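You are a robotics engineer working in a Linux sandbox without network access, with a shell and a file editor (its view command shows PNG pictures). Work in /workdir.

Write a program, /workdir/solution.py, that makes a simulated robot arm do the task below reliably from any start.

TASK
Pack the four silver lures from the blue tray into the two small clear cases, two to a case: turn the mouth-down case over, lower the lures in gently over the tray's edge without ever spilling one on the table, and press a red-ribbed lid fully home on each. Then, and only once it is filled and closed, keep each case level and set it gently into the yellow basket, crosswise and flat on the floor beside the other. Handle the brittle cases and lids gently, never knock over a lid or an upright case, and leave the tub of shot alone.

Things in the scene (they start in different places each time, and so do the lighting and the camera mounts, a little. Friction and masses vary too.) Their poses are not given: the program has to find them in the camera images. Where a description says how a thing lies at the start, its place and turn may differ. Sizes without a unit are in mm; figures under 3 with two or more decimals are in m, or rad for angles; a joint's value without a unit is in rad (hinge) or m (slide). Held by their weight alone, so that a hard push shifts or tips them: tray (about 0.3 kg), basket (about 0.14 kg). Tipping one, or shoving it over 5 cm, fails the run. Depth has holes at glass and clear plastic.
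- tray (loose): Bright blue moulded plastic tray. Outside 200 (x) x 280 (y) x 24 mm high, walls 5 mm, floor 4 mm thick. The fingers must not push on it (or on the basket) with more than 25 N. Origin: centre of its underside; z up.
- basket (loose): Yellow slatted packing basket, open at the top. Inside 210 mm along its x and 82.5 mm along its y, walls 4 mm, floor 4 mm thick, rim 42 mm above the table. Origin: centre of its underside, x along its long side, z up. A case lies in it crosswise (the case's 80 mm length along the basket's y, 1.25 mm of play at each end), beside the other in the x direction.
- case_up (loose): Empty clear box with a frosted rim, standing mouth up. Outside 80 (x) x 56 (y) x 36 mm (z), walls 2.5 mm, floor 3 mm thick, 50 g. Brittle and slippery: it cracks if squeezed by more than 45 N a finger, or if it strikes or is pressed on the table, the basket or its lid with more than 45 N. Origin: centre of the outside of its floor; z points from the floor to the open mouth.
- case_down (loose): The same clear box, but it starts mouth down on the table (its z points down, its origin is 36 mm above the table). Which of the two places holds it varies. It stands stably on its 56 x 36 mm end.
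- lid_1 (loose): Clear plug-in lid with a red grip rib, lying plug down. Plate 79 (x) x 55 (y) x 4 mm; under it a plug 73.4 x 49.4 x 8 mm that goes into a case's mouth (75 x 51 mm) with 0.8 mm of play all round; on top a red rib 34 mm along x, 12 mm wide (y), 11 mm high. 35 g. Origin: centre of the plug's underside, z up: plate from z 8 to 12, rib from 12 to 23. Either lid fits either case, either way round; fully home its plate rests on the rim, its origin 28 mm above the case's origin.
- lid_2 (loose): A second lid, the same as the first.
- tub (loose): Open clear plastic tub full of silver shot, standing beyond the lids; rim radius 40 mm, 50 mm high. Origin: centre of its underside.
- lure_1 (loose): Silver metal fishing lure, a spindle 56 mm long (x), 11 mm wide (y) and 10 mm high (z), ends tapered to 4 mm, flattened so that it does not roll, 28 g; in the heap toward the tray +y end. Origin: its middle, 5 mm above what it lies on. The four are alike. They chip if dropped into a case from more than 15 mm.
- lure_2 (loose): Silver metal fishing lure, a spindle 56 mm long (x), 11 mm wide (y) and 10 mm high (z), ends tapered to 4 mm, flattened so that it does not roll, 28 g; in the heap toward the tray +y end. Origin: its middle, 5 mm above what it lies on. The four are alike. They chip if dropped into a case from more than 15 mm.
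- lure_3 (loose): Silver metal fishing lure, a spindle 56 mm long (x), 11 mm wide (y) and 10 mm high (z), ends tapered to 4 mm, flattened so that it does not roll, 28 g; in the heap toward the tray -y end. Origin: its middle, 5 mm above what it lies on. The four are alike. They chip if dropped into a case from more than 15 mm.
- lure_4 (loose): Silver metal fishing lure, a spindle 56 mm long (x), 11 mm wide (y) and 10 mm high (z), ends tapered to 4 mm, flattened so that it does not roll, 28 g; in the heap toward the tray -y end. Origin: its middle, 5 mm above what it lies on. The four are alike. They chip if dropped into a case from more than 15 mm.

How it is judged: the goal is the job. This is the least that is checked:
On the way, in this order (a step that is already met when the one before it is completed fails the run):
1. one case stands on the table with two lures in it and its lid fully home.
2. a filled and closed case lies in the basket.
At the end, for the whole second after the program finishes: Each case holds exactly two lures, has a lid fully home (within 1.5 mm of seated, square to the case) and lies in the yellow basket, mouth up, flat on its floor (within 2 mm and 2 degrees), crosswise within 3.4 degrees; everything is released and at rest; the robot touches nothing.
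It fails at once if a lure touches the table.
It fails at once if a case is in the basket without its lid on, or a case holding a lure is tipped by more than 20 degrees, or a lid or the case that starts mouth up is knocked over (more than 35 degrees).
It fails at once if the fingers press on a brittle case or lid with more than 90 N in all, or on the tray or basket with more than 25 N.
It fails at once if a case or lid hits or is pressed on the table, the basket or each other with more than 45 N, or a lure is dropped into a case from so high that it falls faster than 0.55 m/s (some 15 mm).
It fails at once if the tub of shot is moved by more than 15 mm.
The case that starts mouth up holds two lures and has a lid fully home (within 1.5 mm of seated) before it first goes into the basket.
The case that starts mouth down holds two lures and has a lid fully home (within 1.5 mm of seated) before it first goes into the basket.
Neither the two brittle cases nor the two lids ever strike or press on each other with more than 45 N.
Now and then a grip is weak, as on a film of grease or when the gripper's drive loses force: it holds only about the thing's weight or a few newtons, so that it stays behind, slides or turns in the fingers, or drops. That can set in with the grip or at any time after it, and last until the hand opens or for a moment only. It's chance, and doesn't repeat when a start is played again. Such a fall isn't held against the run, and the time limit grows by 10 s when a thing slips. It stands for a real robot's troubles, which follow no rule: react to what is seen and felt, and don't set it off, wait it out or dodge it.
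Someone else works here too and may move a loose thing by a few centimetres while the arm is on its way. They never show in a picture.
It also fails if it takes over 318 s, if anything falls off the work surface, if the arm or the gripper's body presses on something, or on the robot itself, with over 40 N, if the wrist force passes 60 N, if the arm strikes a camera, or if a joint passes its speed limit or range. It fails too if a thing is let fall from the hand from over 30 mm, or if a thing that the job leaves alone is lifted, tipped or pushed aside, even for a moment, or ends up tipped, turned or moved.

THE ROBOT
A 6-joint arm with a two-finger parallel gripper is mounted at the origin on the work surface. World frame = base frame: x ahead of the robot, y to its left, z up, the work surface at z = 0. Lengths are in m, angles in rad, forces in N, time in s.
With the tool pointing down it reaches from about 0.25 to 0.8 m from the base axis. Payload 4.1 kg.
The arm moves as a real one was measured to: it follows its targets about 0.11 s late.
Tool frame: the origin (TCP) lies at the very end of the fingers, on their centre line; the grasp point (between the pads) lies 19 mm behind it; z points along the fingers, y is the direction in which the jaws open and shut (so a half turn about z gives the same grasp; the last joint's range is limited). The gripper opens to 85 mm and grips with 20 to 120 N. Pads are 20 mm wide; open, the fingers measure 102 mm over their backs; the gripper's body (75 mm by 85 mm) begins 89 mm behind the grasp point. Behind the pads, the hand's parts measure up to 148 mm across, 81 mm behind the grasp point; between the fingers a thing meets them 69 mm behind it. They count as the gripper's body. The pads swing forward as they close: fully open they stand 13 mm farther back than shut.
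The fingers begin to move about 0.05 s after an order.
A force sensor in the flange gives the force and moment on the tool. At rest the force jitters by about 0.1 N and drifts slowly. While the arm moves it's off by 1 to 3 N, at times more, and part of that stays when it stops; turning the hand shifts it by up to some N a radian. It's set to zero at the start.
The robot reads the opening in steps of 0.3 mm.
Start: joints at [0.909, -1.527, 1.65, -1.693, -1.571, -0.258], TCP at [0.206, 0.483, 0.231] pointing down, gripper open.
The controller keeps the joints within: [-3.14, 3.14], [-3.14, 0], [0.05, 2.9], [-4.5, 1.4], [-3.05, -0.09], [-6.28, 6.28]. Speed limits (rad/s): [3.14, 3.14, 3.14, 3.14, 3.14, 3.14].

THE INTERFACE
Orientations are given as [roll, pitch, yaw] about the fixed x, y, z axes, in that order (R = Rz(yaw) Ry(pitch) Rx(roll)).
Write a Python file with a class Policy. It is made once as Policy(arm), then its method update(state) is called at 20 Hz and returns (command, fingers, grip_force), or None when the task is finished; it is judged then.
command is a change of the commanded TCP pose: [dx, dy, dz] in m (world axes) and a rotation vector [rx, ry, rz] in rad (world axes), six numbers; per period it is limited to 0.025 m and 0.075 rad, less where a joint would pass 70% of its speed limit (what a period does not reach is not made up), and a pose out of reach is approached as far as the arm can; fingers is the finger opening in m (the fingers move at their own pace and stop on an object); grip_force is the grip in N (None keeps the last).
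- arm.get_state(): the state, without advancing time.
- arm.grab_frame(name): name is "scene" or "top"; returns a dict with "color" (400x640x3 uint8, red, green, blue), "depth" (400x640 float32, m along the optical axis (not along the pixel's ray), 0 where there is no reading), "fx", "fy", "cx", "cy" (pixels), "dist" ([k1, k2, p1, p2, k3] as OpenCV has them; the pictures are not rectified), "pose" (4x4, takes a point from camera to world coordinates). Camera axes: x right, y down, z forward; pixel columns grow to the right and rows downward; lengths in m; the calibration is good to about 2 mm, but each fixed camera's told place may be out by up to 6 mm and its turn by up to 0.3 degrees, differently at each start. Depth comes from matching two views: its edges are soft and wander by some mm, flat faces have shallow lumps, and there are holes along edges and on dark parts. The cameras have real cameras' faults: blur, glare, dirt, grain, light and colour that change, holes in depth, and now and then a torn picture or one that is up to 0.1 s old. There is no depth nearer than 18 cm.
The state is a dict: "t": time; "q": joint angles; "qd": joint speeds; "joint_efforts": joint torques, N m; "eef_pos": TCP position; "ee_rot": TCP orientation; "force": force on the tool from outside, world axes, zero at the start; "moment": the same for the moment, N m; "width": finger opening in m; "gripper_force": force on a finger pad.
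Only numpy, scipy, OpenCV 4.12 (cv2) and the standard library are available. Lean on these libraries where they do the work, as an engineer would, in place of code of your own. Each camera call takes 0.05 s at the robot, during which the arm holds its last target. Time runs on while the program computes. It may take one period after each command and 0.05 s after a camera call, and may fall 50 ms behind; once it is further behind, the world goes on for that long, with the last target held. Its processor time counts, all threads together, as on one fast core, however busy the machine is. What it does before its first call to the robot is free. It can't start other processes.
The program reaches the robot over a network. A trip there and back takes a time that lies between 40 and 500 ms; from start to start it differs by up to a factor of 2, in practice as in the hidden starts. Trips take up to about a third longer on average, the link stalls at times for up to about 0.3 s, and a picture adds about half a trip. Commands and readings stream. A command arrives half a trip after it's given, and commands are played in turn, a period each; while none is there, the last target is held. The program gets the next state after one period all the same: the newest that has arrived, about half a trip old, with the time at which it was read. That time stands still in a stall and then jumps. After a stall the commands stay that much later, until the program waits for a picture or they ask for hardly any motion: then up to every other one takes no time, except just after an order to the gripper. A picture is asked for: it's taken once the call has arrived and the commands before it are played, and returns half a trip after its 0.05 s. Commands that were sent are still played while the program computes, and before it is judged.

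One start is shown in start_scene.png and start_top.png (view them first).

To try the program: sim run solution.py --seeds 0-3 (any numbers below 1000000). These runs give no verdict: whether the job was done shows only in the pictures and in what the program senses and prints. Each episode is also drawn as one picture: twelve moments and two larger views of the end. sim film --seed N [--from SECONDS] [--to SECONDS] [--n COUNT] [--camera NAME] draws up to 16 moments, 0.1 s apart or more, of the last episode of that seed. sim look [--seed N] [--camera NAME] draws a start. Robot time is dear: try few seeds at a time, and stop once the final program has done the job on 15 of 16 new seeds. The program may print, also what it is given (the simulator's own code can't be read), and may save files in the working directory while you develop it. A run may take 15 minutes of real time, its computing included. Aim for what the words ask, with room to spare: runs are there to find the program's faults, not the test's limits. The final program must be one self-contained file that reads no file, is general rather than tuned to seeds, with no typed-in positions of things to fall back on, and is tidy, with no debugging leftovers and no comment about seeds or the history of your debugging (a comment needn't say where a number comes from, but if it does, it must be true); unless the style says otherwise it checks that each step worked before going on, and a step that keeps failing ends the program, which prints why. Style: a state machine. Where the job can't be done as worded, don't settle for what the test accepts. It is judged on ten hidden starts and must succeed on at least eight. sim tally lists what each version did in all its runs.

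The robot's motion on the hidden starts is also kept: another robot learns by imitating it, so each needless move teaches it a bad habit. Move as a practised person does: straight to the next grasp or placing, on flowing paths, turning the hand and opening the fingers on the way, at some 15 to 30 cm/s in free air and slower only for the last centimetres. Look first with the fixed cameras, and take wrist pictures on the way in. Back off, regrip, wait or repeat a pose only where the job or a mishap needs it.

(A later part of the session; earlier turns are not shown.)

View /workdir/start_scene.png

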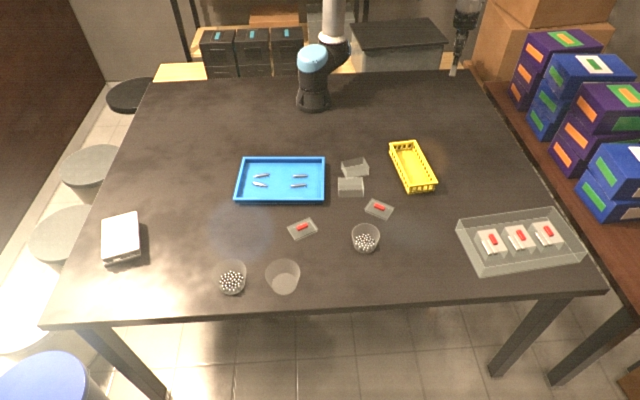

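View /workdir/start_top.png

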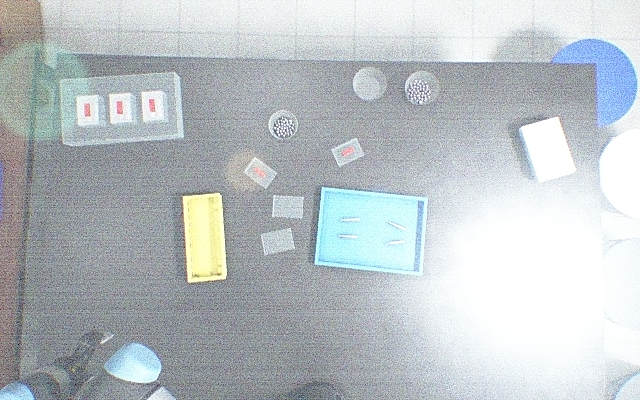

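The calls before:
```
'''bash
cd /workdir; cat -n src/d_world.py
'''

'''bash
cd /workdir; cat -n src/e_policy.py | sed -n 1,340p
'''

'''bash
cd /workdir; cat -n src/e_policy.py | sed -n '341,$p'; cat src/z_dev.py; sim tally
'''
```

```text
     1	
     2	# ------------------------------------------------------------------------------------- world
     3	
     4	class World:
     5	    """What is known about the things on the table, and how it is kept up to date."""
     6	
     7	    def __init__(self, arm, hand):
     8	        self.arm, self.hand = arm, hand
     9	        self.correction = {"top": np.zeros(4), "scene": np.zeros(4)}
    10	        self.calibrated = False
    11	        self.cases, self.lids, self.lures, self.others = [], [], [], []
    12	        self.tray = self.basket = self.held = None
    13	        self.faintest_lure = 5.0    # no fainter spot is taken for a lure
    14	
    15	    def look(self, camera, hide=()):
    16	        parts = hand_parts(self.hand.pose, self.hand.state["width"]) + list(hide)
    17	        return View(self.arm.grab_frame(camera), self.correction[camera], parts)
    18	
    19	    def things(self, but=None):
    20	        every = self.cases + self.lids + self.others + [self.tray, self.basket]
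    21	        return [thing for thing in every if thing not in (but, self.held)]
    22	
    23	    def clearance(self, points, but=None):
    24	        return min(thing.gap(points) for thing in self.things(but))
    25	
    26	    def room(self, pose, opening, but=None):
    27	        """How far the hand is from all things at a pose."""
    28	        return self.clearance(np.vstack(hand_parts(pose, opening)), but)
    29	
    30	    def tallest_between(self, a, b, but=None):
    31	        """The height of the tallest thing near the line from a to b."""
    32	        line = np.linspace(np.r_[a[:2], 0], np.r_[b[:2], 0], 20)
    33	        return max([thing.z + thing.size[2] for thing in self.things(but)
    34	                    if thing.gap(line) < 0.065], default=0.0)
    35	
    36	    def correct(self, error):
    37	        """Move both cameras, and all that was seen with them, by the top camera's error."""
    38	        for correction in self.correction.values():
    39	            correction[:2] += error
    40	        for thing in self.cases + self.lids + self.lures + self.others + [self.tray, self.basket]:
    41	            thing.pose = thing.pose + np.r_[error, 0]
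    42	
    43	    # The first look.
    44	
    45	    def survey(self):
    46	        frame = self.arm.grab_frame("top")
    47	        top = View(frame, np.zeros(4), [])
    48	        # The depth's own bias is about as large as the error in the camera's height.
    49	        self.correction = {"top": np.array([0, 0, -0.5 * top.table, top.table_skew()]),
    50	                           "scene": np.zeros(4)}
    51	        top = View(frame, self.correction["top"], [])
    52	        self.find_clear_things(top)
    53	        (tray, tray_height), (basket, basket_height) = (
    54	            top.search_rim(size, rim, FIELD_CENTRE, FIELD_HALF, half_turn(30), 0.007)
    55	            for size, rim in ((TRAY_SIZE, TRAY_RIM_W), (BASKET_SIZE, BASKET_RIM_W)))
    56	        if len(self.cases) != 2 or len(self.lids) != 2 or min(tray_height, basket_height) < 0.006:
    57	            raise Mishap("two cases, two lids, the tray and the basket were not all found")
    58	        self.tray, self.basket = Thing(tray, TRAY_SIZE), Thing(basket, BASKET_SIZE)
    59	        self.measure_basket(top)
    60	
    61	        scene = self.look("scene")
    62	        offset = np.median([scene.search_outline(thing.shape(), thing.pose, 0.028,
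    63	                                                 thing.pose[2:])[0] - thing.pose
    64	                            for thing in self.cases + self.lids], axis=0)[:2]
    65	        self.correction["scene"][:2] -= offset
    66	        scene.eye[:2] -= offset
    67	        max(self.cases, key=lambda case: self.mouth_up_sign(case, top, scene)).mouth_up = True
    68	        strengths = self.find_lures(4, top, scene)
    69	        if len(self.lures) < 4:
    70	            raise Mishap("four lures were not found in the tray")
    71	        self.faintest_lure = 0.5 * min(strengths)
    72	        self.basket.portrait = scene.edges(self.basket, 0.0)
    73	        self.correct(0.3 * offset)      # the truth most likely lies between the two cameras
    74	
    75	    def find_clear_things(self, top):
    76	        self.cases, self.lids, self.others = [], [], []
    77	        for blob in top.hole_blobs():
    78	            ribbed = top.hole_share(blob.pose, (RIB_L, RIB_W), RIB_TOP) < 0.6
    79	            thing = Lid(blob.pose, LID_SIZE) if ribbed else Case(blob.pose, FLAT)
    80	            misfit = 1.0
    81	            if np.allclose(blob.size[:2], thing.size[:2], atol=0.02):
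    82	                thing.pose, misfit = top.fit_outline(thing.shape(), blob.pose)
    83	            if misfit > 0.2:
    84	                self.others.append(blob)
    85	            else:
    86	                (self.lids if ribbed else self.cases).append(thing)
    87	
    88	    @staticmethod
    89	    def mouth_up_sign(case, top, scene):
    90	        """Positive if a flat case is mouth up.  The top view decides where glare blinds the
    91	        scene camera."""
    92	        if top.hole_share(case.pose, (0.06, 0.04), 0.0) < 0.6:
    93	            return 100.0        # a floor leaves no hole only when it lies on the table
    94	        pose, _ = scene.search_outline(case.shape(), case.pose, 0.012, case.pose[2:])
    95	        return scene.mouth_up_sign(pose) + 4 * min(top.raggedness(case.pose), 8) - 10
    96	
    97	    # Measuring from above.
    98	
    99	    def refresh(self, top, things):
   100	        """Measure those of the things that are in sight."""
   101	        for thing in things:
   102	            if thing not in self.others + [self.held] and not thing.z and top.shows(thing):
   103	                self.measure(top, thing, 0.05, [thing.pose[2]])
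   104	
   105	    def measure(self, top, thing, reach, yaws):
   106	        """Find a thing again near its place.  Returns whether it was found."""
   107	        if thing is self.basket:
   108	            return self.measure_basket(top)
   109	        if thing is self.tray:
   110	            return self.measure_tray(top)
   111	        others = self.things(thing)
   112	        pose, strength = top.search_outline(thing.shape(), thing.pose, reach, yaws, others)
   113	        found = False
   114	        if strength > 0.5:
   115	            pose, misfit = top.fit_outline(thing.shape(), pose)
   116	            found = misfit < 0.17
   117	        if not found and thing.size == FLAT:
   118	            pose, _ = top.search_outline(thing.shape(), thing.pose, reach, yaws, others, True)
   119	            pose, missing = top.fit_walls(pose)
   120	            found = missing < 0.45
   121	        thing.measured = found
   122	        if found:
   123	            thing.pose = np.r_[pose[:2], nearest_yaw(pose[2], thing.pose[2])]
   124	        return found
   125	
   126	    def measure_basket(self, top):
   127	        old = self.basket.pose
   128	        pose, height = top.search_rim(BASKET_SIZE, BASKET_RIM_W, old, 0.18,
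   129	                                      old[2] + np.array([-0.06, 0, 0.06]), 0.003)
   130	        self.basket.measured = height > 0.01
   131	        if self.basket.measured:
   132	            pose = top.fit_basket(pose)
   133	            self.basket.pose = np.r_[pose[:2], nearest_yaw(pose[2], old[2])]
   134	            for case in self.cases:
   135	                if case.slot:
   136	                    case.pose = self.slot_pose(case.slot)
   137	        return self.basket.measured
   138	
   139	    def measure_tray(self, top):
   140	        pose, height = top.search_rim(TRAY_SIZE, TRAY_RIM_W, self.tray.pose, 0.23,
   141	                                      self.tray.pose[2] + np.array([-0.06, 0, 0.06]), 0.005)
   142	        if height > 0.006:
   143	            self.tray.pose = pose
   144	        return height > 0.006
   145	
   146	    def slot_pose(self, slot):
   147	        return shifted(self.basket.pose, slot * SLOT, 0) + [0, 0, np.pi / 2]
   148	
   149	    def find_lures(self, count, top, scene):
   150	        """List up to count lures in the tray.  Returns how strongly each stands out."""
   151	        patch, evidence = top.lure_evidence(self.tray.pose, 0.18)
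   152	        evidence += 0.3 * scene.lure_evidence(self.tray.pose, 0.18)[1]
   153	        allowed = within(patch.xy, self.tray.pose, TRAY_SIZE, -0.02)
   154	        spots = lure_spots(patch, evidence, allowed, self.faintest_lure)[:count]
   155	        self.lures = [Thing(pose, LURE_SIZE, TRAY_FLOOR) for pose, _ in spots]
   156	        for lure in self.lures:
   157	            lure.portrait = scene.edges(lure, 0.0)
   158	        return [strength for _, strength in spots]
   159	
   160	    def find_fallen_lure(self, top, near):
   161	        """The pose of the clearest lure-like spot near a place that is not accounted for."""
   162	        patch, in_tray = top.lure_evidence(near, 0.14)
   163	        pale = cv2.GaussianBlur(patch.sample(top.colour).min(axis=2), (0, 0), 0.8)
   164	        change = pale.astype(np.float32) - cv2.medianBlur(pale, 21)
   165	        on_table = np.maximum(change, -0.4 * change) * patch.visible()
   166	        on_table *= 2 - patch.clear_of(self.cases, 0.0)     # in a case it stands out less
   167	        evidence = np.where(patch.clear_of([self.tray], 0.0), on_table / 12,
   168	                            in_tray / self.faintest_lure)
   169	        allowed = patch.clear_of(self.things(), 0.003) & patch.clear_of([self.tray], 0.009)
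   170	        for holder, margin in [(self.tray, -0.014)] + [(case, -0.007) for case in self.cases]:
   171	            allowed |= within(patch.xy, holder.pose, holder.size, margin)
   172	        spots = [pose for pose, _ in lure_spots(patch, evidence, allowed, 1.0)
   173	                 if all(distance(pose, lure.pose) > 0.012 for lure in self.lures)]
   174	        for case in self.cases:
   175	            inside = [i for i, pose in enumerate(spots) if within(pose[:2], case.pose, FLAT)]
   176	            spots = [pose for i, pose in enumerate(spots) if i not in inside[:case.lures]]
   177	        return spots[0] if spots else None
   178	
   179	    def find_fallen_case(self, top, case):
   180	        """Find an empty case that may have toppled, and how it lies."""
   181	        for size in (FLAT, ON_END, ON_SIDE)[::-1]:
   182	            trial = Case(case.pose, size)
   183	            pose, _ = top.search_outline(trial.shape(), case.pose, 0.1, half_turn(18),
   184	                                         self.things(case))
   185	            pose, misfit = top.fit_outline(trial.shape(), pose)
   186	            if misfit < 0.1:
   187	                case.pose, case.size, case.measured = pose, size, True
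   188	                return True
   189	        case.size = FLAT
   190	        return self.measure(top, case, 0.1, half_turn(30))
   191	
   192	    def find_fallen_closed_case(self, top, case):
   193	        """Find a closed case by its rib, in the basket or on the table."""
   194	        others = [thing for thing in self.things(case) if thing is not self.basket]
   195	        case.pose, redness = top.search_rib(case.pose, 0.1, CLOSED[2], others)
   196	        case.z = BASKET_FLOOR * within(case.pose[:2], self.basket.pose, BASKET_SIZE)
   197	        if redness < 10 or not (case.z or self.measure(top, case, 0.01, case.pose[2:])):
   198	            raise Mishap("the closed case was not found upright")
   199	
   200	    def find_fallen_lid(self, top, lid):
   201	        """Find a lid by its rib.  Returns the case that it lies on, if any."""
   202	        others = [thing for thing in self.things(lid) if thing.size != FLAT]
   203	        pose, redness = top.search_rib(lid.pose, 0.12, RIB_TOP, others)
   204	        if redness < 10:
   205	            raise Mishap("the lid was not found rib up")
   206	        for case in self.cases:
   207	            if case.size == FLAT and within(pose[:2], case.pose, FLAT, 0.005):
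   208	                lid.pose = top.search_rib(pose, 0.02, CASE_H + RIB_TOP, others)[0]
   209	                return case
   210	        lid.pose, lid.z = pose, 0.0
   211	        if not self.measure(top, lid, 0.01, pose[2:]):
   212	            raise Mishap("the lid does not lie flat on the table")
   213	        return None
   214	
   215	    # Checking from the side, which the hand does not hide.
   216	
   217	    def follow_neighbours(self, scene, target):
   218	        """Take up, roughly, the new place of any other case or lid that has been moved."""
   219	        for thing in self.cases + self.lids:
   220	            if thing is not target:
   221	                pose, strength = scene.search_outline(thing.shape(), thing.pose, 0.05, thing.pose[2:])
   222	                if strength > 0.55 and distance(pose, thing.pose) > MOVED:
   223	                    thing.pose, thing.measured = pose, False
   224	
   225	    @staticmethod
   226	    def in_place(scene, thing):
   227	        if thing.portrait is not None:
   228	            shift, likeness = scene.shift_since_portrait(thing, 0.026)
   229	            return shift < MOVED and likeness > 0.4
   230	        pose, strength = scene.search_outline(thing.shape(), thing.pose, 0.035, thing.pose[2:])
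   231	        return distance(pose, thing.pose) < MOVED and strength > 0.3
   232
```

```text
     1	
     2	# ----------------------------------------------------------------------------- state machine
     3	
     4	class Policy:
     5	    """Each state is a generator method that yields orders and returns the next state."""
     6	
     7	    def __init__(self, arm):
     8	        self.arm = arm
     9	        self.hand = self.world = self.machine = None
    10	        self.case = self.lid = self.lure = None     # what is being worked on
    11	        self.target = None          # what the hand is going for, or last held
    12	        self.picked_at = None       # the hand pose at which the held thing was gripped
    13	        self.picked_width = 0.0
    14	        self.lure_offset = 0.0      # how far ahead of its middle the lure is held
    15	        self.just_seen = None       # a target that needs no check from the side
    16	        self.spot = None            # where the mouth-down case is turned over
    17	        self.laid = None            # where the robot knows it has set that case down
    18	        self.mishaps = Counter()
    19	
    20	    def update(self, state):
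    21	        if self.machine is None:
    22	            self.hand = Hand(state)
    23	            self.world = World(self.arm, self.hand)
    24	            self.machine = self.run()
    25	        self.hand.sense(state)
    26	        return next(self.machine, None)
    27	
    28	    def run(self):
    29	        state = self.survey
    30	        while state is not None:
    31	            try:
    32	                state = yield from state()
    33	            except Mishap as mishap:
    34	                name = state.__name__
    35	                print(f"{self.hand.state['t']:.1f} s, {name}: {mishap}")
    36	                self.mishaps[name] += 1
    37	                if self.mishaps[name] >= MAX_TRIES:
    38	                    print(f"Giving up: {name} keeps failing.")
    39	                    return
    40	                state = self.survey if state == self.survey else self.recover
    41	
    42	    # Shared moves.
    43	
    44	    def travel(self, goal, hang=0.0, opening=None):
    45	        """Up, across and to a stop over a goal, clear of all things by what hangs below the
    46	        fingertips."""
    47	        hand = self.hand
    48	        z = self.world.tallest_between(hand.pose, goal) + hang + 0.02 + PIVOT
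    49	        rise = at_height(hand.pose, max(z, hand.pose[2]))
    50	        goal = at_height(goal, max(z, goal[2]))
    51	        first = min(rise[2], hand.pose[2] + 0.012)
    52	        if self.world.held is None:
    53	            yield from hand.move((rise, 0.2), (goal, FAST), opening=opening)
    54	        else:
    55	            yield from hand.move((at_height(rise, first), NEAR), (rise, 0.2), (goal, FAST))
    56	
    57	    def roomiest(self, grips, enough, but=None):
    58	        """Of (hand pose, opening) pairs, the first with enough room, or else the one with most."""
    59	        return max(grips, key=lambda grip: min(enough, self.world.room(*grip, but)))
    60	
    61	    def check_in_place(self, thing, scene=None, hide=()):
    62	        """Whether the target is where it was seen; it is taken to be so just after a look."""
    63	        self.target, just_seen, self.just_seen = thing, self.just_seen, None
    64	        if thing is just_seen or self.world.in_place(scene or self.world.look("scene", hide), thing):
    65	            return True
    66	        print(f"{self.hand.state['t']:.1f} s: the target seems to have been moved")
    67	        return False
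    68	
    69	    def grip(self, thing, width, give, watch=()):
    70	        """Close on a thing, and meanwhile measure others from above."""
    71	        self.target, self.picked_at, self.picked_width = thing, self.hand.pose, width
    72	        thing.measured = False
    73	        yield from self.hand.start_closing()
    74	        if watch:
    75	            self.world.refresh(self.world.look("top"), watch)
    76	        yield from self.hand.finish_closing(width, give)
    77	        self.world.held = thing
    78	
    79	    def release(self, opening, watch=()):
    80	        yield from self.hand.start_opening(opening)
    81	        if watch:
    82	            self.world.refresh(self.world.look("top"), watch)
    83	        self.world.held = None
    84	        yield from self.hand.finish_opening()
    85	
    86	    def slip_allowance(self, scene, shape):
    87	        """How much lower than it should a held case hangs, less what the camera may be out by."""
    88	        pivot = self.hand.pose
    89	        lowest = scene.lowest_point(shape, pivot, pivot[3])
    90	        return max(0.0, pivot[2] + shape[:, 2].min() - lowest - 0.002) + self.hand.slack() / 3
    91	
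    92	    # Looking and choosing.
    93	
    94	    def survey(self):
    95	        self.world.survey()
    96	        yield from self.hand.wait(1)
    97	        return self.choose
    98	
    99	    def choose(self):
   100	        """Turn, fill, then close and pack one case after the other.  The case farther from the
   101	        tray comes first, so that no lure is carried over a full one."""
   102	        yield from ()
   103	        world = self.world
   104	        cases = sorted((case for case in world.cases if not case.slot),
   105	                       key=lambda case: -distance(case.pose, world.tray.pose))
   106	        if not cases:
   107	            return self.finish
   108	        for wanted, state in (
   109	                (lambda case: case.size == ON_END, self.lay_case),
   110	                (lambda case: not case.mouth_up, self.stand_case),
   111	                (lambda case: self.laid is None and not world.calibrated, self.square_case),
   112	                (lambda case: case.lures < 2, self.pick_lure),
   113	                (lambda case: case.size == CLOSED, self.pick_case),
   114	                (lambda case: True, self.pick_lid)):
   115	            due = [case for case in cases if wanted(case)]
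   116	            if due:
   117	                self.case = self.target = due[0]
   118	                return state
   119	
   120	    def step_aside(self):
   121	        """Swing the arm to where it does not hide the target from the top camera."""
   122	        things = [self.target] + (self.world.lures if self.target.size == LURE_SIZE else [])
   123	        radius = np.clip(np.linalg.norm(self.target.pose[:2]), 0.4, 0.55)
   124	        bearing = min(np.arctan2(thing.pose[1], thing.pose[0]) for thing in things) - 0.45
   125	        aside = np.r_[radius * axes(bearing)[0], self.hand.pose[3]]
   126	        yield from self.travel(upright(aside, 0.09), 0.03)
   127	        yield from self.hand.wait(2)
   128	        return self.world.look("top")
   129	
   130	    def look_again(self):
   131	        """Measure a target that has been moved, or has not been seen since it was touched."""
   132	        world, thing = self.world, self.target
   133	        before = thing.pose
   134	        top = yield from self.step_aside()
   135	        if thing in world.lures:
   136	            world.measure_tray(top)
   137	            world.find_lures(len(world.lures), top, world.look("scene"))
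   138	            if not world.lures:
   139	                raise Mishap("no lure was found in the tray")
   140	            thing = min(world.lures, key=lambda lure: distance(lure.pose, before))
   141	        elif not world.measure(top, thing, 0.07, before[2] + np.array([-0.2, 0, 0.2])):
   142	            raise Mishap("the target was not found")
   143	        self.just_seen = thing
   144	        if world.held is None:
   145	            return self.choose
   146	        return {self.lure: self.place_lure, self.lid: self.fit_lid,
   147	                self.case: self.pack_case}[world.held]
   148	
   149	    # Turning the mouth-down case over: two quarter turns, standing it on end in between.
   150	
   151	    def plan_turning_grip(self, case):
   152	        pose = self.hand.facing(case.pose)
   153	        return self.roomiest([(hand_pose(pose, case.size[2] - EDGE_GRIP, lean), case.size[1] + spare)
   154	                              for spare in (0.029, 0.02) for lean in (LEAN, -LEAN)], 0.015, case)
   155	
   156	    def plan_spot(self, case):
   157	        """A spot towards the tray's edge with room for the turn and for all later grips."""
   158	        world = self.world
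   159	        xy = FIELD_CENTRE + grid(*(np.arange(-half, half, 0.02) for half in FIELD_HALF), [0])[:, :2]
   160	        xy = xy[abs(np.linalg.norm(xy, axis=1) - 0.52) < 0.11]
   161	        cost = (np.linalg.norm(xy - case.pose[:2], axis=1)
   162	                + 1.2 * np.linalg.norm(xy - world.tray.pose[:2], axis=1))
   163	        poses = [upright(np.zeros(3), CASE_TIPS)] + [
   164	            hand_pose(np.zeros(3), CASE_L / 2 - 0.01, side * (np.pi / 2 - LEAN)) for side in (1, -1)]
   165	        points = np.vstack([box(CASE_L + 0.05, CASE_W + 0.04, 0.0, n=7)]
   166	                           + [part for pose in poses for part in hand_parts(pose, 0.085)])
   167	        for x, y in xy[np.argsort(cost)]:
   168	            # Crosswise to the arm, but askew to the pixel rows, which makes for a finer fit.
   169	            bearing = np.arctan2(y, x)
   170	            spot = np.array([x, y, np.pi / 2 + np.copysign(np.clip(abs(bearing), 0.2, 0.4), y)])
   171	            if world.clearance(placed(points, spot), case) > 0.012:
   172	                return self.hand.facing(spot)
   173	        raise Mishap("there is no free spot to turn the case over")
   174	
   175	    def roll_case(self, goal, shape, doubt):
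   176	        """Carry the held case through a quarter turn to a goal and land it.  The shape is the
   177	        case about the pivot as it should arrive, give or take doubt in height."""
   178	        hand, world = self.hand, self.world
   179	        z = 0.062 + world.tallest_between(hand.pose, goal)
   180	        yield from hand.move((at_height(hand.pose, z), 0.15), (at_height(goal, z), 0.22),
   181	                             (at_height(goal, 0.066), 0.15))
   182	        yield from hand.wait(2)
   183	        doubt += self.slip_allowance(world.look("scene"), shape)
   184	        yield from hand.lower(goal[2] + doubt)
   185	        yield from hand.land(max(goal[2] - 0.014, 0.0235))
   186	        height = hand.height()
   187	        yield from self.release(0.078)
   188	        return height
   189	
   190	    def stand_case(self):
   191	        hand, world, case = self.hand, self.world, self.case
   192	        grip, opening = self.plan_turning_grip(case)
   193	        yield from self.travel(at_height(grip, case.size[2] + 0.05), opening=opening)
   194	        scene = world.look("scene")
   195	        if not self.check_in_place(case, scene):
   196	            return self.look_again
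   197	        world.follow_neighbours(scene, case)
   198	        grip, opening = self.plan_turning_grip(case)
   199	        yield from hand.move((at_height(grip, hand.pose[2]), NEAR), (grip, NEAR), opening=opening)
   200	        yield from self.grip(case, case.size[1], 0.004, world.things(but=case))
   201	
   202	        self.spot, self.laid, side = self.plan_spot(case), None, np.sign(grip[4])
   203	        off_centre = side * (case.size[2] / 2 - EDGE_GRIP)
   204	        shape = box(case.size[2], case.size[1], CASE_L / 2, -CASE_L / 2) + [off_centre, 0, 0]
   205	        stand = shifted(self.spot, -2 * off_centre, 0)
   206	        case.mouth = side * axes(stand[2])[0]
   207	        height = yield from self.roll_case(
   208	            hand_pose(stand, CASE_L / 2, grip[4] - side * np.pi / 2), shape, 0.011)
   209	        error = side * (CASE_L / 2 - height)    # how far off its middle the case was gripped
   210	        if not hand.weak_for and abs(error) < 0.012:
   211	            world.correct(error * axes(grip[3])[0])
   212	        case.pose = shifted(stand, off_centre, 0)
   213	        if case.size == ON_SIDE:
   214	            raise Mishap("the case lay on its side, so its mouth has to be found")
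   215	        case.size = ON_END
   216	        return self.lay_case
   217	
   218	    def lay_case(self):
   219	        hand, world, case = self.hand, self.world, self.case
   220	        pose = hand.facing(case.pose)
   221	        side = np.copysign(1, case.mouth @ axes(pose[2])[0])
   222	        off_centre = CASE_H / 2 - EDGE_GRIP
   223	        grip = hand_pose(shifted(pose, side * off_centre, 0), CASE_L / 2, side * (np.pi / 2 - LEAN))
   224	        if distance(hand.pose, pose) < 0.02:    # swing back over the case, between open fingers
   225	            yield from hand.move((hand_pose(pose, 0.058), NEAR), (grip, NEAR))
   226	        else:
   227	            yield from self.travel(at_height(grip, CASE_L + 0.04), opening=0.085)
   228	            yield from hand.move((grip, NEAR))
   229	        yield from self.grip(case, CASE_W, 0.004)
   230	
   231	        spot = hand.facing(self.spot)
   232	        rest = CASE_H - EDGE_GRIP
   233	        height = yield from self.roll_case(hand_pose(spot, rest, -side * LEAN),
   234	                                           box(CASE_L, CASE_W, EDGE_GRIP, -rest), 0.008)
   235	        case.pose, case.size, case.mouth_up = spot, FLAT, True
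   236	        if height > rest + 0.012:
   237	            raise Mishap("the case did not land flat")
   238	        # If the case has slid or turned in the fingers, only its place across them is known.
   239	        across = axes(spot[2])[1]
   240	        exact = not hand.weak_for and -0.002 < height - rest < 0.005
   241	        self.laid = (case, spot, np.eye(2) if exact else np.outer(across, across))
   242	        return self.choose
   243	
   244	    def square_case(self):
   245	        """Centre a case between the fingers, as a mark for the camera, when a mishap has spoilt
   246	        the one that the turn gives."""
   247	        hand, case = self.hand, self.case
   248	        pose = hand.facing(case.pose)
   249	        yield from self.travel(upright(pose, CASE_H + 0.02), opening=0.085)
   250	        yield from hand.move((upright(pose, CASE_TIPS), NEAR))
   251	        yield from self.grip(case, CASE_W, 0.004)
   252	        yield from self.release(0.07)
   253	        across = axes(pose[2])[1]
   254	        self.laid = (case, pose, np.outer(across, across))
   255	        return self.choose
   256	
   257	    def calibrate(self, top, scene):
   258	        """Check the turned case, and compare where it is seen with where it was set down."""
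   259	        world = self.world
   260	        (case, pose, known), self.laid = self.laid, None
   261	        self.target = case
   262	        if not world.measure(top, case, 0.03, pose[2:]):
   263	            raise Mishap("the turned case is not where it was set down")
   264	        if world.mouth_up_sign(case, top, scene) < 0:
   265	            raise Mishap("the turned case is not mouth up")
   266	        error = known @ (pose - case.pose)[:2]
   267	        if np.linalg.norm(error) > 0.013:
   268	            raise Mishap("the turned case has been moved")
   269	        world.correct(error)
   270	        world.calibrated = True
   271	
   272	    # Filling.
   273	
   274	    def pick_lure(self):
   275	        hand, world = self.hand, self.world
   276	        if not world.lures:
   277	            self.target = Thing(world.tray.pose, LURE_SIZE)
   278	            raise Mishap("no lure is left to pick")
   279	        lures = sorted(world.lures, key=lambda lure: distance(lure.pose, hand.pose))
   280	        if self.just_seen in lures:
   281	            lure = self.just_seen
   282	        else:                       # from the farthest lure the arm does not hide the turned case
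   283	            lure = lures[-1 if self.laid else 0]
   284	        self.lure = self.target = lure
   285	        yield from self.travel(upright(hand.facing(lure.pose), 0.05), opening=0.027)
   286	        scene = world.look("scene")
   287	        if not self.check_in_place(lure, scene):
   288	            return self.look_again
   289	        if self.laid:
   290	            self.calibrate(world.look("top"), scene)
   291	        pose, self.lure_offset = hand.facing(lure.pose), 0.0
   292	        if lure.portrait is not None and within(pose[:2], world.tray.pose, TRAY_SIZE, -0.04):
   293	            grip = upright(pose, lure.z + LURE_TIPS)
   294	            yield from hand.move((at_height(grip, grip[2] + 0.02), 0.15), (grip, 0.07))
   295	        else:
   296	            yield from self.reach_fallen_lure(lure, pose)
   297	        watch = [case for case in world.cases if case is self.case or not case.measured]
   298	        if len(world.lures) == 1:
   299	            watch = world.cases + world.lids + [world.basket]
   300	        yield from self.grip(lure, LURE_W, 0.006, watch)
   301	        world.lures.remove(lure)
   302	        return self.place_lure
   303	
   304	    def reach_fallen_lure(self, lure, pose):
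   305	        """Go down by feel, with narrow fingers, where they have most room along the lure."""
   306	        hand, world = self.hand, self.world
   307	        grip, hand.opening = self.roomiest(
   308	            [(upright(shifted(pose, offset, 0), lure.z + LURE_TIPS), 0.02)
   309	             for offset in (0.0, 0.008, -0.008)], 0.005)
   310	        self.lure_offset = local(grip[:2], pose)[0]
   311	        top = lure.z + LURE_H
   312	        if world.room(grip, hand.opening) < 0.004:
   313	            top = world.tallest_between(pose, pose)
   314	        yield from hand.move((at_height(grip, top + 0.004 + PIVOT), NEAR))
   315	        yield from hand.land(grip[2])
   316	
   317	    def place_lure(self):
   318	        """Go in near the centre line, then sideways, so that the fingers clear the first lure."""
   319	        hand, case = self.hand, self.case
   320	        side = 1 if case.lures else -1
   321	        entry, place = (shifted(hand.facing(shifted(case.pose, 0, side * offset)), self.lure_offset, 0)
   322	                        for offset in (LURE_SIDE / 2, LURE_SIDE))
   323	        yield from self.travel(upright(entry, 0.0), 0.014)
   324	        if not self.check_in_place(case):
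   325	            return self.look_again
   326	        case.measured = False
   327	        floor = CASE_FLOOR + LURE_TIPS
   328	        doubt = max(0.011 if case.lures else 0.006, hand.slack())
   329	        yield from hand.move((upright(entry, CASE_H - 0.006), NEAR),
   330	                             (upright(place, floor + doubt), 0.06))
   331	        # A lure that has turned in the fingers is pressed level again.
   332	        yield from hand.land(floor + 0.001 + PIVOT, 10.0 if hand.slack() else TOUCH)
   333	        yield from self.release(LURE_W + 0.002)
   334	        case.lures += 1
   335	        return self.choose
   336	
   337	    # Closing.
   338	
   339	    def pick_lid(self):
   340	        hand, world, case = self.hand, self.world, self.case
```

```text
   341	        lid = self.lid = min(world.lids, key=lambda lid: (
   342	            not lid.z, distance(hand.pose, lid.pose) + distance(lid.pose, case.pose)))
   343	        if not case.measured and not lid.z:
   344	            self.target = case
   345	            return self.look_again
   346	        pose = hand.facing(lid.pose)
   347	        yield from self.travel(upright(pose, lid.z + RIB_TOP + 0.02), opening=0.03)
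   348	        if not lid.z and not self.check_in_place(lid):
   349	            return self.look_again
   350	        grip = upright(pose, lid.z + LID_TIPS)
   351	        yield from hand.move((at_height(grip, grip[2] + 0.012), NEAR), (grip, 0.05))
   352	        yield from self.grip(lid, RIB_W, 0.004, [thing for thing in world.cases if not thing.slot])
   353	        return self.fit_lid
   354	
   355	    def fit_lid(self):
   356	        hand, case, lid = self.hand, self.case, self.lid
   357	        aim = hand.facing(case.pose)
   358	        yield from self.travel(upright(aim, CASE_H + LID_TIPS + 0.025), LID_TIPS)
   359	        held = placed(box(0.085, 0.06, hand.pose[2], hand.pose[2] - PIVOT - LID_TIPS), aim)
   360	        if not self.check_in_place(case, hide=[held]):
   361	            return self.look_again
   362	        rim, seat = (z + LID_TIPS + PIVOT for z in (CASE_H, LID_SEAT))
   363	        yield from hand.lower(rim + 0.007 + hand.slack() / 2)
   364	        for _ in range(3):
   365	            if not (yield from hand.land(rim - 0.002)):
   366	                yield from hand.land(seat - 0.0006)
   367	                break
   368	            if hand.weak_for:
   369	                break
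   370	            yield from self.draw_square()
   371	        lid.pose = hand.place()
   372	        if abs(hand.height() - seat) > 0.0008:
   373	            yield from self.release(0.02)
   374	            return self.press_lid
   375	        self.mark_closed()
   376	        yield from self.release(0.072)
   377	        return self.pick_case
   378	
   379	    def draw_square(self):
   380	        """The lid has landed on the rim: hook a corner of its plug into the mouth and draw the
   381	        case along until both walls lie against the plug, then lift the lid level again."""
   382	        hand, case = self.hand, self.case
   383	        aim, rim = hand.place(), hand.height()
   384	        corner = np.array([PLUG_SIZE[0] / 2, PLUG_SIZE[1] / 2, -LID_TIPS - PIVOT])
   385	        lean, roll = 0.085, -0.12
   386	        swing = Rotation.from_euler("xy", [roll, lean]).apply(corner) - corner
   387	
   388	        def tilted(draw, depth):
   389	            return hand_pose(shifted(aim, *(draw - swing[:2])), rim - depth - swing[2], lean, roll)
   390	
   391	        def level(draw):
   392	            return hand_pose(shifted(aim, draw, draw), rim + 0.0025)
   393	
   394	        yield from hand.move((level(0), 0.03), (tilted(-0.003, -0.002), 0.03))
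   395	        if (yield from hand.land(tilted(0, 0.004)[2])):
   396	            yield from hand.move((tilted(-0.003, -0.002), 0.03), (level(-0.002), 0.03))
   397	            return
   398	        yield from hand.move((tilted(0.0033, 0.004), 0.015))
   399	        yield from hand.move((tilted(0.0029, -0.002), 0.03), (level(0.0029), 0.03))
   400	        case.pose = hand.place()
   401	
   402	    def mark_closed(self):
   403	        self.world.lids.remove(self.lid)
   404	        self.case.size = CLOSED
   405	
   406	    def feel_rib(self, pose, highest):
   407	        """Press on a lid's rib with the closed fingertips and return its height."""
   408	        hand = self.hand
   409	        pose = hand.facing(pose)
   410	        yield from self.travel(upright(pose, highest + 0.005))
   411	        hand.opening = 0.0
   412	        yield from hand.move((upright(pose, highest), NEAR))
   413	        yield from hand.wait(6)
   414	        yield from hand.land(CLOSED[2] - 0.003 + PIVOT)
   415	        return hand.height() - PIVOT + 0.0004   # the fingertips sink in a little
   416	
   417	    def press_lid(self):
   418	        """Press on a lid that may not be home; if it is not, it is fitted anew."""
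   419	        lid = self.target = self.lid
   420	        lid.z = (yield from self.feel_rib(lid.pose, CASE_H + RIB_TOP + 0.005)) - RIB_TOP
   421	        if abs(lid.z - LID_SEAT) < 0.001:
   422	            self.mark_closed()
   423	            return self.pick_case
   424	        self.mishaps["press_lid"] += 1
   425	        if lid.z < LID_SEAT or self.mishaps["press_lid"] >= MAX_TRIES:
   426	            raise Mishap("the lid will not go home")
   427	        lid.z += 0.002
   428	        return self.pick_lid
   429	
   430	    # Packing.
   431	
   432	    def pick_case(self):
   433	        hand, world, case = self.hand, self.world, self.case
   434	        pose = hand.facing(case.pose)
   435	        if distance(hand.pose, pose) > 0.005 or hand.opening < 0.07:
   436	            yield from self.travel(upright(pose, case.z + CLOSED[2] + 0.01), opening=0.072)
   437	            yield from hand.finish_opening()
   438	            if not case.z and not self.check_in_place(case):
   439	                return self.look_again
   440	        grip, hand.opening = self.roomiest(
   441	            [(upright(pose, case.z + tips), opening) for tips, opening in
   442	             ((CASE_TIPS, 0.072), (CASE_TIPS, 0.063), (CASE_TIPS + 0.01, 0.063))], 0.004, case)
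   443	        yield from hand.move((grip, NEAR))
   444	        yield from self.grip(case, CASE_W, 0.001, [world.basket])
   445	        return self.pack_case
   446	
   447	    def free_slot(self):
   448	        taken = sum(case.slot for case in self.world.cases)
   449	        return -taken or min((-1, 1), key=lambda slot: distance(self.world.slot_pose(slot),
   450	                                                                self.case.pose))
   451	
   452	    def pack_case(self):
   453	        hand, world, case = self.hand, self.world, self.case
   454	        slot = self.free_slot()
   455	        place = hand.facing(world.slot_pose(slot))
   456	        hang = self.picked_at[2] - case.z       # from the pivot down to the case's underside
   457	        yield from self.travel(upright(place, 0.0), hang - PIVOT + 0.005)
   458	        yield from hand.wait(2)
   459	        scene = world.look("scene")
   460	        if not self.check_in_place(world.basket, scene):
   461	            return self.look_again
   462	        doubt = 0.006 + self.slip_allowance(scene, box(CASE_L, CASE_W, 0.04 - hang, -hang))
   463	        rim, floor = BASKET_SIZE[2] + hang, BASKET_FLOOR + hang
   464	        yield from hand.lower(rim + doubt)
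   465	        for _ in range(8):
   466	            if not (yield from hand.land(rim - 0.002)):
   467	                break
   468	            # One end has landed on the rim: edge away from it.
   469	            place = shifted(place, -np.copysign(0.0015, (yield from hand.probe())), 0)
   470	            yield from hand.move((hand_pose(place, hand.pose[2]), 0.02))
   471	        else:
   472	            raise Mishap("the case will not go into the basket")
   473	        yield from hand.lower(floor + doubt, 0.05)
   474	        yield from hand.land(floor - 0.001)
   475	        flat = abs(hand.height() - floor) < 0.0012
   476	        case.pose, case.z = place, BASKET_FLOOR
   477	        yield from self.release(CASE_W + 0.009,
   478	                                [thing for thing in world.cases + world.lids if not thing.z])
   479	        if not flat:
   480	            return self.press_case
   481	        case.slot = slot
   482	        return self.choose
   483	
   484	    def press_case(self):
   485	        """Press on a case in the basket that may not lie flat; if it does not, it is packed anew."""
   486	        case = self.target = self.case
   487	        case.z = (yield from self.feel_rib(case.pose, BASKET_SIZE[2] + CLOSED[2])) - CLOSED[2]
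   488	        if abs(case.z - BASKET_FLOOR) < 0.0012:
   489	            case.slot = self.free_slot()
   490	            return self.choose
   491	        self.mishaps["press_case"] += 1
   492	        if self.mishaps["press_case"] >= MAX_TRIES:
   493	            raise Mishap("the case will not lie flat in the basket")
   494	        return self.pick_case
   495	
   496	    def finish(self):
   497	        yield from self.hand.move((at_height(self.hand.pose, 0.13), 0.15))
   498	        yield from self.hand.wait(4)
   499	        print("Done: both cases are filled, closed and in the basket.")
   500	
   501	    # Mishaps.
   502	
   503	    def put_down(self, thing):
   504	        """Set down by feel whatever is still between the fingers: where it was picked up, unless
   505	        the fingers have caught something else on the way."""
   506	        hand, back = self.hand, self.picked_at
   507	        thing.pose = np.r_[hand.state["eef_pos"][:2], hand.pose[3]]
   508	        yield from hand.wait(4)
   509	        yield from hand.settle_fingers()
   510	        if hand.state["width"] < 0.003:
   511	            return
   512	        if distance(hand.pose, back) > 0.05:
   513	            if hand.state["width"] < self.picked_width - 0.002:
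   514	                yield from hand.land(hand.pose[2] - 0.03)
   515	                return
   516	            yield from self.travel(back, 0.03)
   517	        yield from hand.move((at_height(back, hand.pose[2]), NEAR))
   518	        yield from hand.lower(back[2] + 0.03, 0.06)
   519	        yield from hand.land(back[2])
   520	        thing.pose = hand.place()
   521	
   522	    def recover(self):
   523	        """Free the hand, step aside and find out what became of the target."""
   524	        hand, world = self.hand, self.world
   525	        thing = self.target = world.held or self.target
   526	        hand.least_width = 0.0
   527	        if world.held is not None:
   528	            yield from self.put_down(thing)
   529	            world.held = None
   530	        if hand.opening == 0.0 and hand.state["width"] > 0.003:
   531	            yield from self.release(min(0.085, hand.state["width"] + 0.004 + thing.size[1] / 6))
   532	        if thing is self.lure and thing not in world.lures and thing.portrait is not None \
   533	                and distance(thing.pose, self.picked_at) < 0.03:
   534	            thing.pose = self.picked_at[[0, 1, 3]]      # still in the tray, most likely as it lay
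   535	            world.lures.append(thing)
   536	            return self.choose
   537	        top = yield from self.step_aside()
   538	        world.refresh(top, world.things(but=thing))
   539	        if isinstance(thing, Case):
   540	            return self.recover_case(top, thing)
   541	        if isinstance(thing, Lid):
   542	            return self.recover_lid(top, thing)
   543	        return self.recover_lure(top, thing)
   544	
   545	    def recover_lure(self, top, lure):
   546	        world = self.world
   547	        if lure in world.lures:
   548	            world.lures.remove(lure)
   549	        pose = world.find_fallen_lure(top, lure.pose)
   550	        where = lure.pose if pose is None else pose     # if unseen, it may be in the case below
   551	        for case in world.cases:
   552	            if within(where[:2], case.pose, FLAT):
   553	                if case.lures == 2:
   554	                    raise Mishap("a lure has fallen into a full case")
   555	                case.lures += 1
   556	                return self.choose
   557	        if pose is None:
   558	            raise Mishap("a lure is lost")
   559	        in_tray = within(pose[:2], world.tray.pose, TRAY_SIZE)
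   560	        self.just_seen = Thing(pose, LURE_SIZE, TRAY_FLOOR if in_tray else 0.0)
   561	        world.lures.append(self.just_seen)
   562	        return self.choose
   563	
   564	    def recover_lid(self, top, lid):
   565	        case = self.world.find_fallen_lid(top, lid)
   566	        if case is None:
   567	            return self.choose
   568	        self.case, self.lid = case, lid
   569	        return self.press_lid
   570	
   571	    def recover_case(self, top, case):
   572	        world, self.case = self.world, case
   573	        if case.size == CLOSED:
   574	            world.find_fallen_closed_case(top, case)
   575	            if case.z:
   576	                return self.press_case
   577	            case.size, self.lid = FLAT, Lid(case.pose, LID_SIZE)
   578	            world.lids.append(self.lid)
   579	            return self.press_lid
   580	        if case.lures:
   581	            found = world.measure(top, case, 0.1, half_turn(30))
   582	        else:
   583	            found = world.find_fallen_case(top, case)
   584	            case.mouth_up = (case.size == FLAT
   585	                             and world.mouth_up_sign(case, top, world.look("scene")) > 0)
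   586	        if not found:
   587	            raise Mishap("the case was not found")
   588	        return self.choose

import pickle as _pk, os as _os, time as _time, traceback as _tb
_P=Policy
class _Arm:
    def __init__(s,arm,o): s.a=arm; s.o=o
    def grab_frame(s,n):
        f=s.a.grab_frame(n); o=s.o
        g=dict(f); g.update(name=n,t=o.hand.state['t'],hp=o.hand.pose,w=o.hand.state['width'],shift=o.world.correction[n].copy(),tag=o.tag)
        g['depth']=(g['depth']*1e4).astype(np.uint16); o.n+=1; _pk.dump(g,open(o.d+'/f%03d.pkl'%o.n,'wb')); return f
def _wrap(cls,name,fmt):
    old=getattr(cls,name)
    def new(s,*a,**k):
        r=old(s,*a,**k); fmt(s,a,r); return r
    setattr(cls,name,new)
_S=np.array([1e3,1e3,57.3]); np.set_printoptions(precision=1,suppress=True,linewidth=200)
_log=[None]
def _p(*a): print(*a,file=_log[0],flush=True)
_wrap(World,'correct',lambda s,a,r:_p('  correct',a[0]*1e3))
_wrap(World,'measure',lambda s,a,r:_p('  measure',type(a[1]).__name__,a[1].pose*_S,r))
_wrap(View,'shift_since_portrait',lambda s,a,r:_p('    portrait %.0f %.2f'%(r[0]*1e3,r[1])))
_wrap(_P,'check_in_place',lambda s,a,r:r or _p('  NOT in place',a[0].pose*_S))
_wrap(World,'find_lures',lambda s,a,r:_p('  lures',*[l.pose*_S for l in s.lures]))
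_wrap(_P,'slip_allowance',lambda s,a,r:_p('  slip %.1f'%(r*1e3)))
_wrap(View,'fit_walls',lambda s,a,r:_p('    walls %.2f'%r[1]))
_wrap(World,'find_fallen_lure',lambda s,a,r:_p('  fallen lure',None if r is None else r*_S))
_land=Hand.land
def _l(s,*a):
    r=yield from _land(s,*a); _p('  land t %.1f tips %.2f'%(s.state['t'],(s.height()-PIVOT)*1e3),'xy',s.pose[:2]*1e3,'touch',r,'F %.1f w %.1f'%(max(l[2] for l in s.loads),s.state['width']*1e3)); return r
Hand.land=_l
_probe=Hand.probe
def _pr(s):
    r=yield from _probe(s); _p('  probe %.0f'%(r*1e3)); return r
Hand.probe=_pr
for _n in 'survey look_again stand_case lay_case square_case pick_lure place_lure pick_lid fit_lid press_lid pick_case pack_case press_case finish recover'.split():
    def _mk(n):
        old=getattr(_P,n)
        def new(s):
            s.tag=n; _p('%.1f %s'%(s.hand.state['t'],n))
            try: return (yield from old(s))
            except Mishap as m: _p('  MISHAP %.1f'%s.hand.state['t'],m); raise
        new.__name__=n; setattr(_P,n,new)
    _mk(_n)
FAULTS=[]; LID_ERR=[]; BASKET_ERR=[]
_fc=Hand.finish_closing
def _f2(s,*a):
    yield from _fc(s,*a); s.picked_id=s.state['t']
Hand.finish_closing=_f2
class Policy(_P):
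    def fit_lid(s):
        if LID_ERR: s.case.pose=shifted(s.case.pose,*LID_ERR.pop(0))
        return (yield from super().fit_lid())
    def pack_case(s):
        if BASKET_ERR: s.world.basket.pose=shifted(s.world.basket.pose,0,BASKET_ERR.pop(0))
        return (yield from super().pack_case())
    def __init__(s,arm):
        d='/workdir/runs/%d_%d'%(_time.time(),_os.getpid()); _os.makedirs(d); s.tag=''
        s.d=d; s.n=0; s.faults=[list(f) for f in FAULTS]; s.dropping=0; s.last=None; s.sf=open(d+'/states.pkl','wb'); _log[0]=open(d+'/log.txt','w'); print(d)
        super().__init__(_Arm(arm,s))
    def update(s,st):
        if s.hand and s.hand.least_width and st['gripper_force']<15: _p('  weak %.2f w %.1f f %.1f'%(st['t'],st['width']*1e3,st['gripper_force']))
        try: r=super().update(st)
        except Exception: _p(_tb.format_exc()); raise
        if r is not None and s.world.held is not None:
            for f in s.faults:
                if f[0]==s.tag and s.hand.held_for==f[1] and s.last!=s.hand.picked_id:
                    s.last=s.hand.picked_id; f[2]-=1
                    if f[2]==0: s.dropping=8; _p('  INJECT drop',st['t'])
        if s.dropping and r is not None: s.dropping-=1; r=(r[0],st['width']+.004 if s.dropping>5 else r[1],r[2])
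        _pk.dump((s.tag,st,s.hand.pose,s.hand.opening),s.sf); s.sf.flush(); return r
version 1, cap.py: 2 runs, on seeds 0-1; peak wrist force 0 N, highest fall 0 mm, largest shift of a thing to be left alone 0 mm
version 2, cap.py: 12 runs, on seeds 2-13; peak wrist force 0 N, highest fall 0 mm, largest shift of a thing to be left alone 0 mm
version 3, x1.py: 1 runs, on seeds 2; peak wrist force 60 N, highest fall 0 mm, largest shift of a thing to be left alone 0 mm
version 4, x1.py: 1 runs, on seeds 2; peak wrist force 15 N, highest fall 0 mm, largest shift of a thing to be left alone 0 mm
version 5, dev.py: 1 runs, on seeds 0; peak wrist force 17 N, highest fall 0 mm, largest shift of a thing to be left alone 0 mm
version 6, dev.py: 1 runs, on seeds 0; peak wrist force 17 N, highest fall 0 mm, largest shift of a thing to be left alone 0 mm
version 7, dev.py: 4 runs, on seeds 1-4; peak wrist force 14 N, highest fall 3 mm, largest shift of a thing to be left alone 0 mm
version 8, dev.py: 4 runs, on seeds 4-7; peak wrist force 15 N, highest fall 2 mm, largest shift of a thing to be left alone 0 mm
version 9, dev.py: 1 runs, on seeds 8; peak wrist force 61 N, highest fall 34 mm, largest shift of a thing to be left alone 0 mm
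version 10, dev.py: 1 runs, on seeds 8; peak wrist force 12 N, highest fall 33 mm, largest shift of a thing to be left alone 0 mm
version 11, dev.py: 2 runs, on seeds 9-10; peak wrist force 14 N, highest fall 20 mm, largest shift of a thing to be left alone 0 mm
version 12, dev.py: 4 runs, on seeds 10-13; peak wrist force 17 N, highest fall 20 mm, largest shift of a thing to be left alone 0 mm
The program as it stands hasn't run.
```

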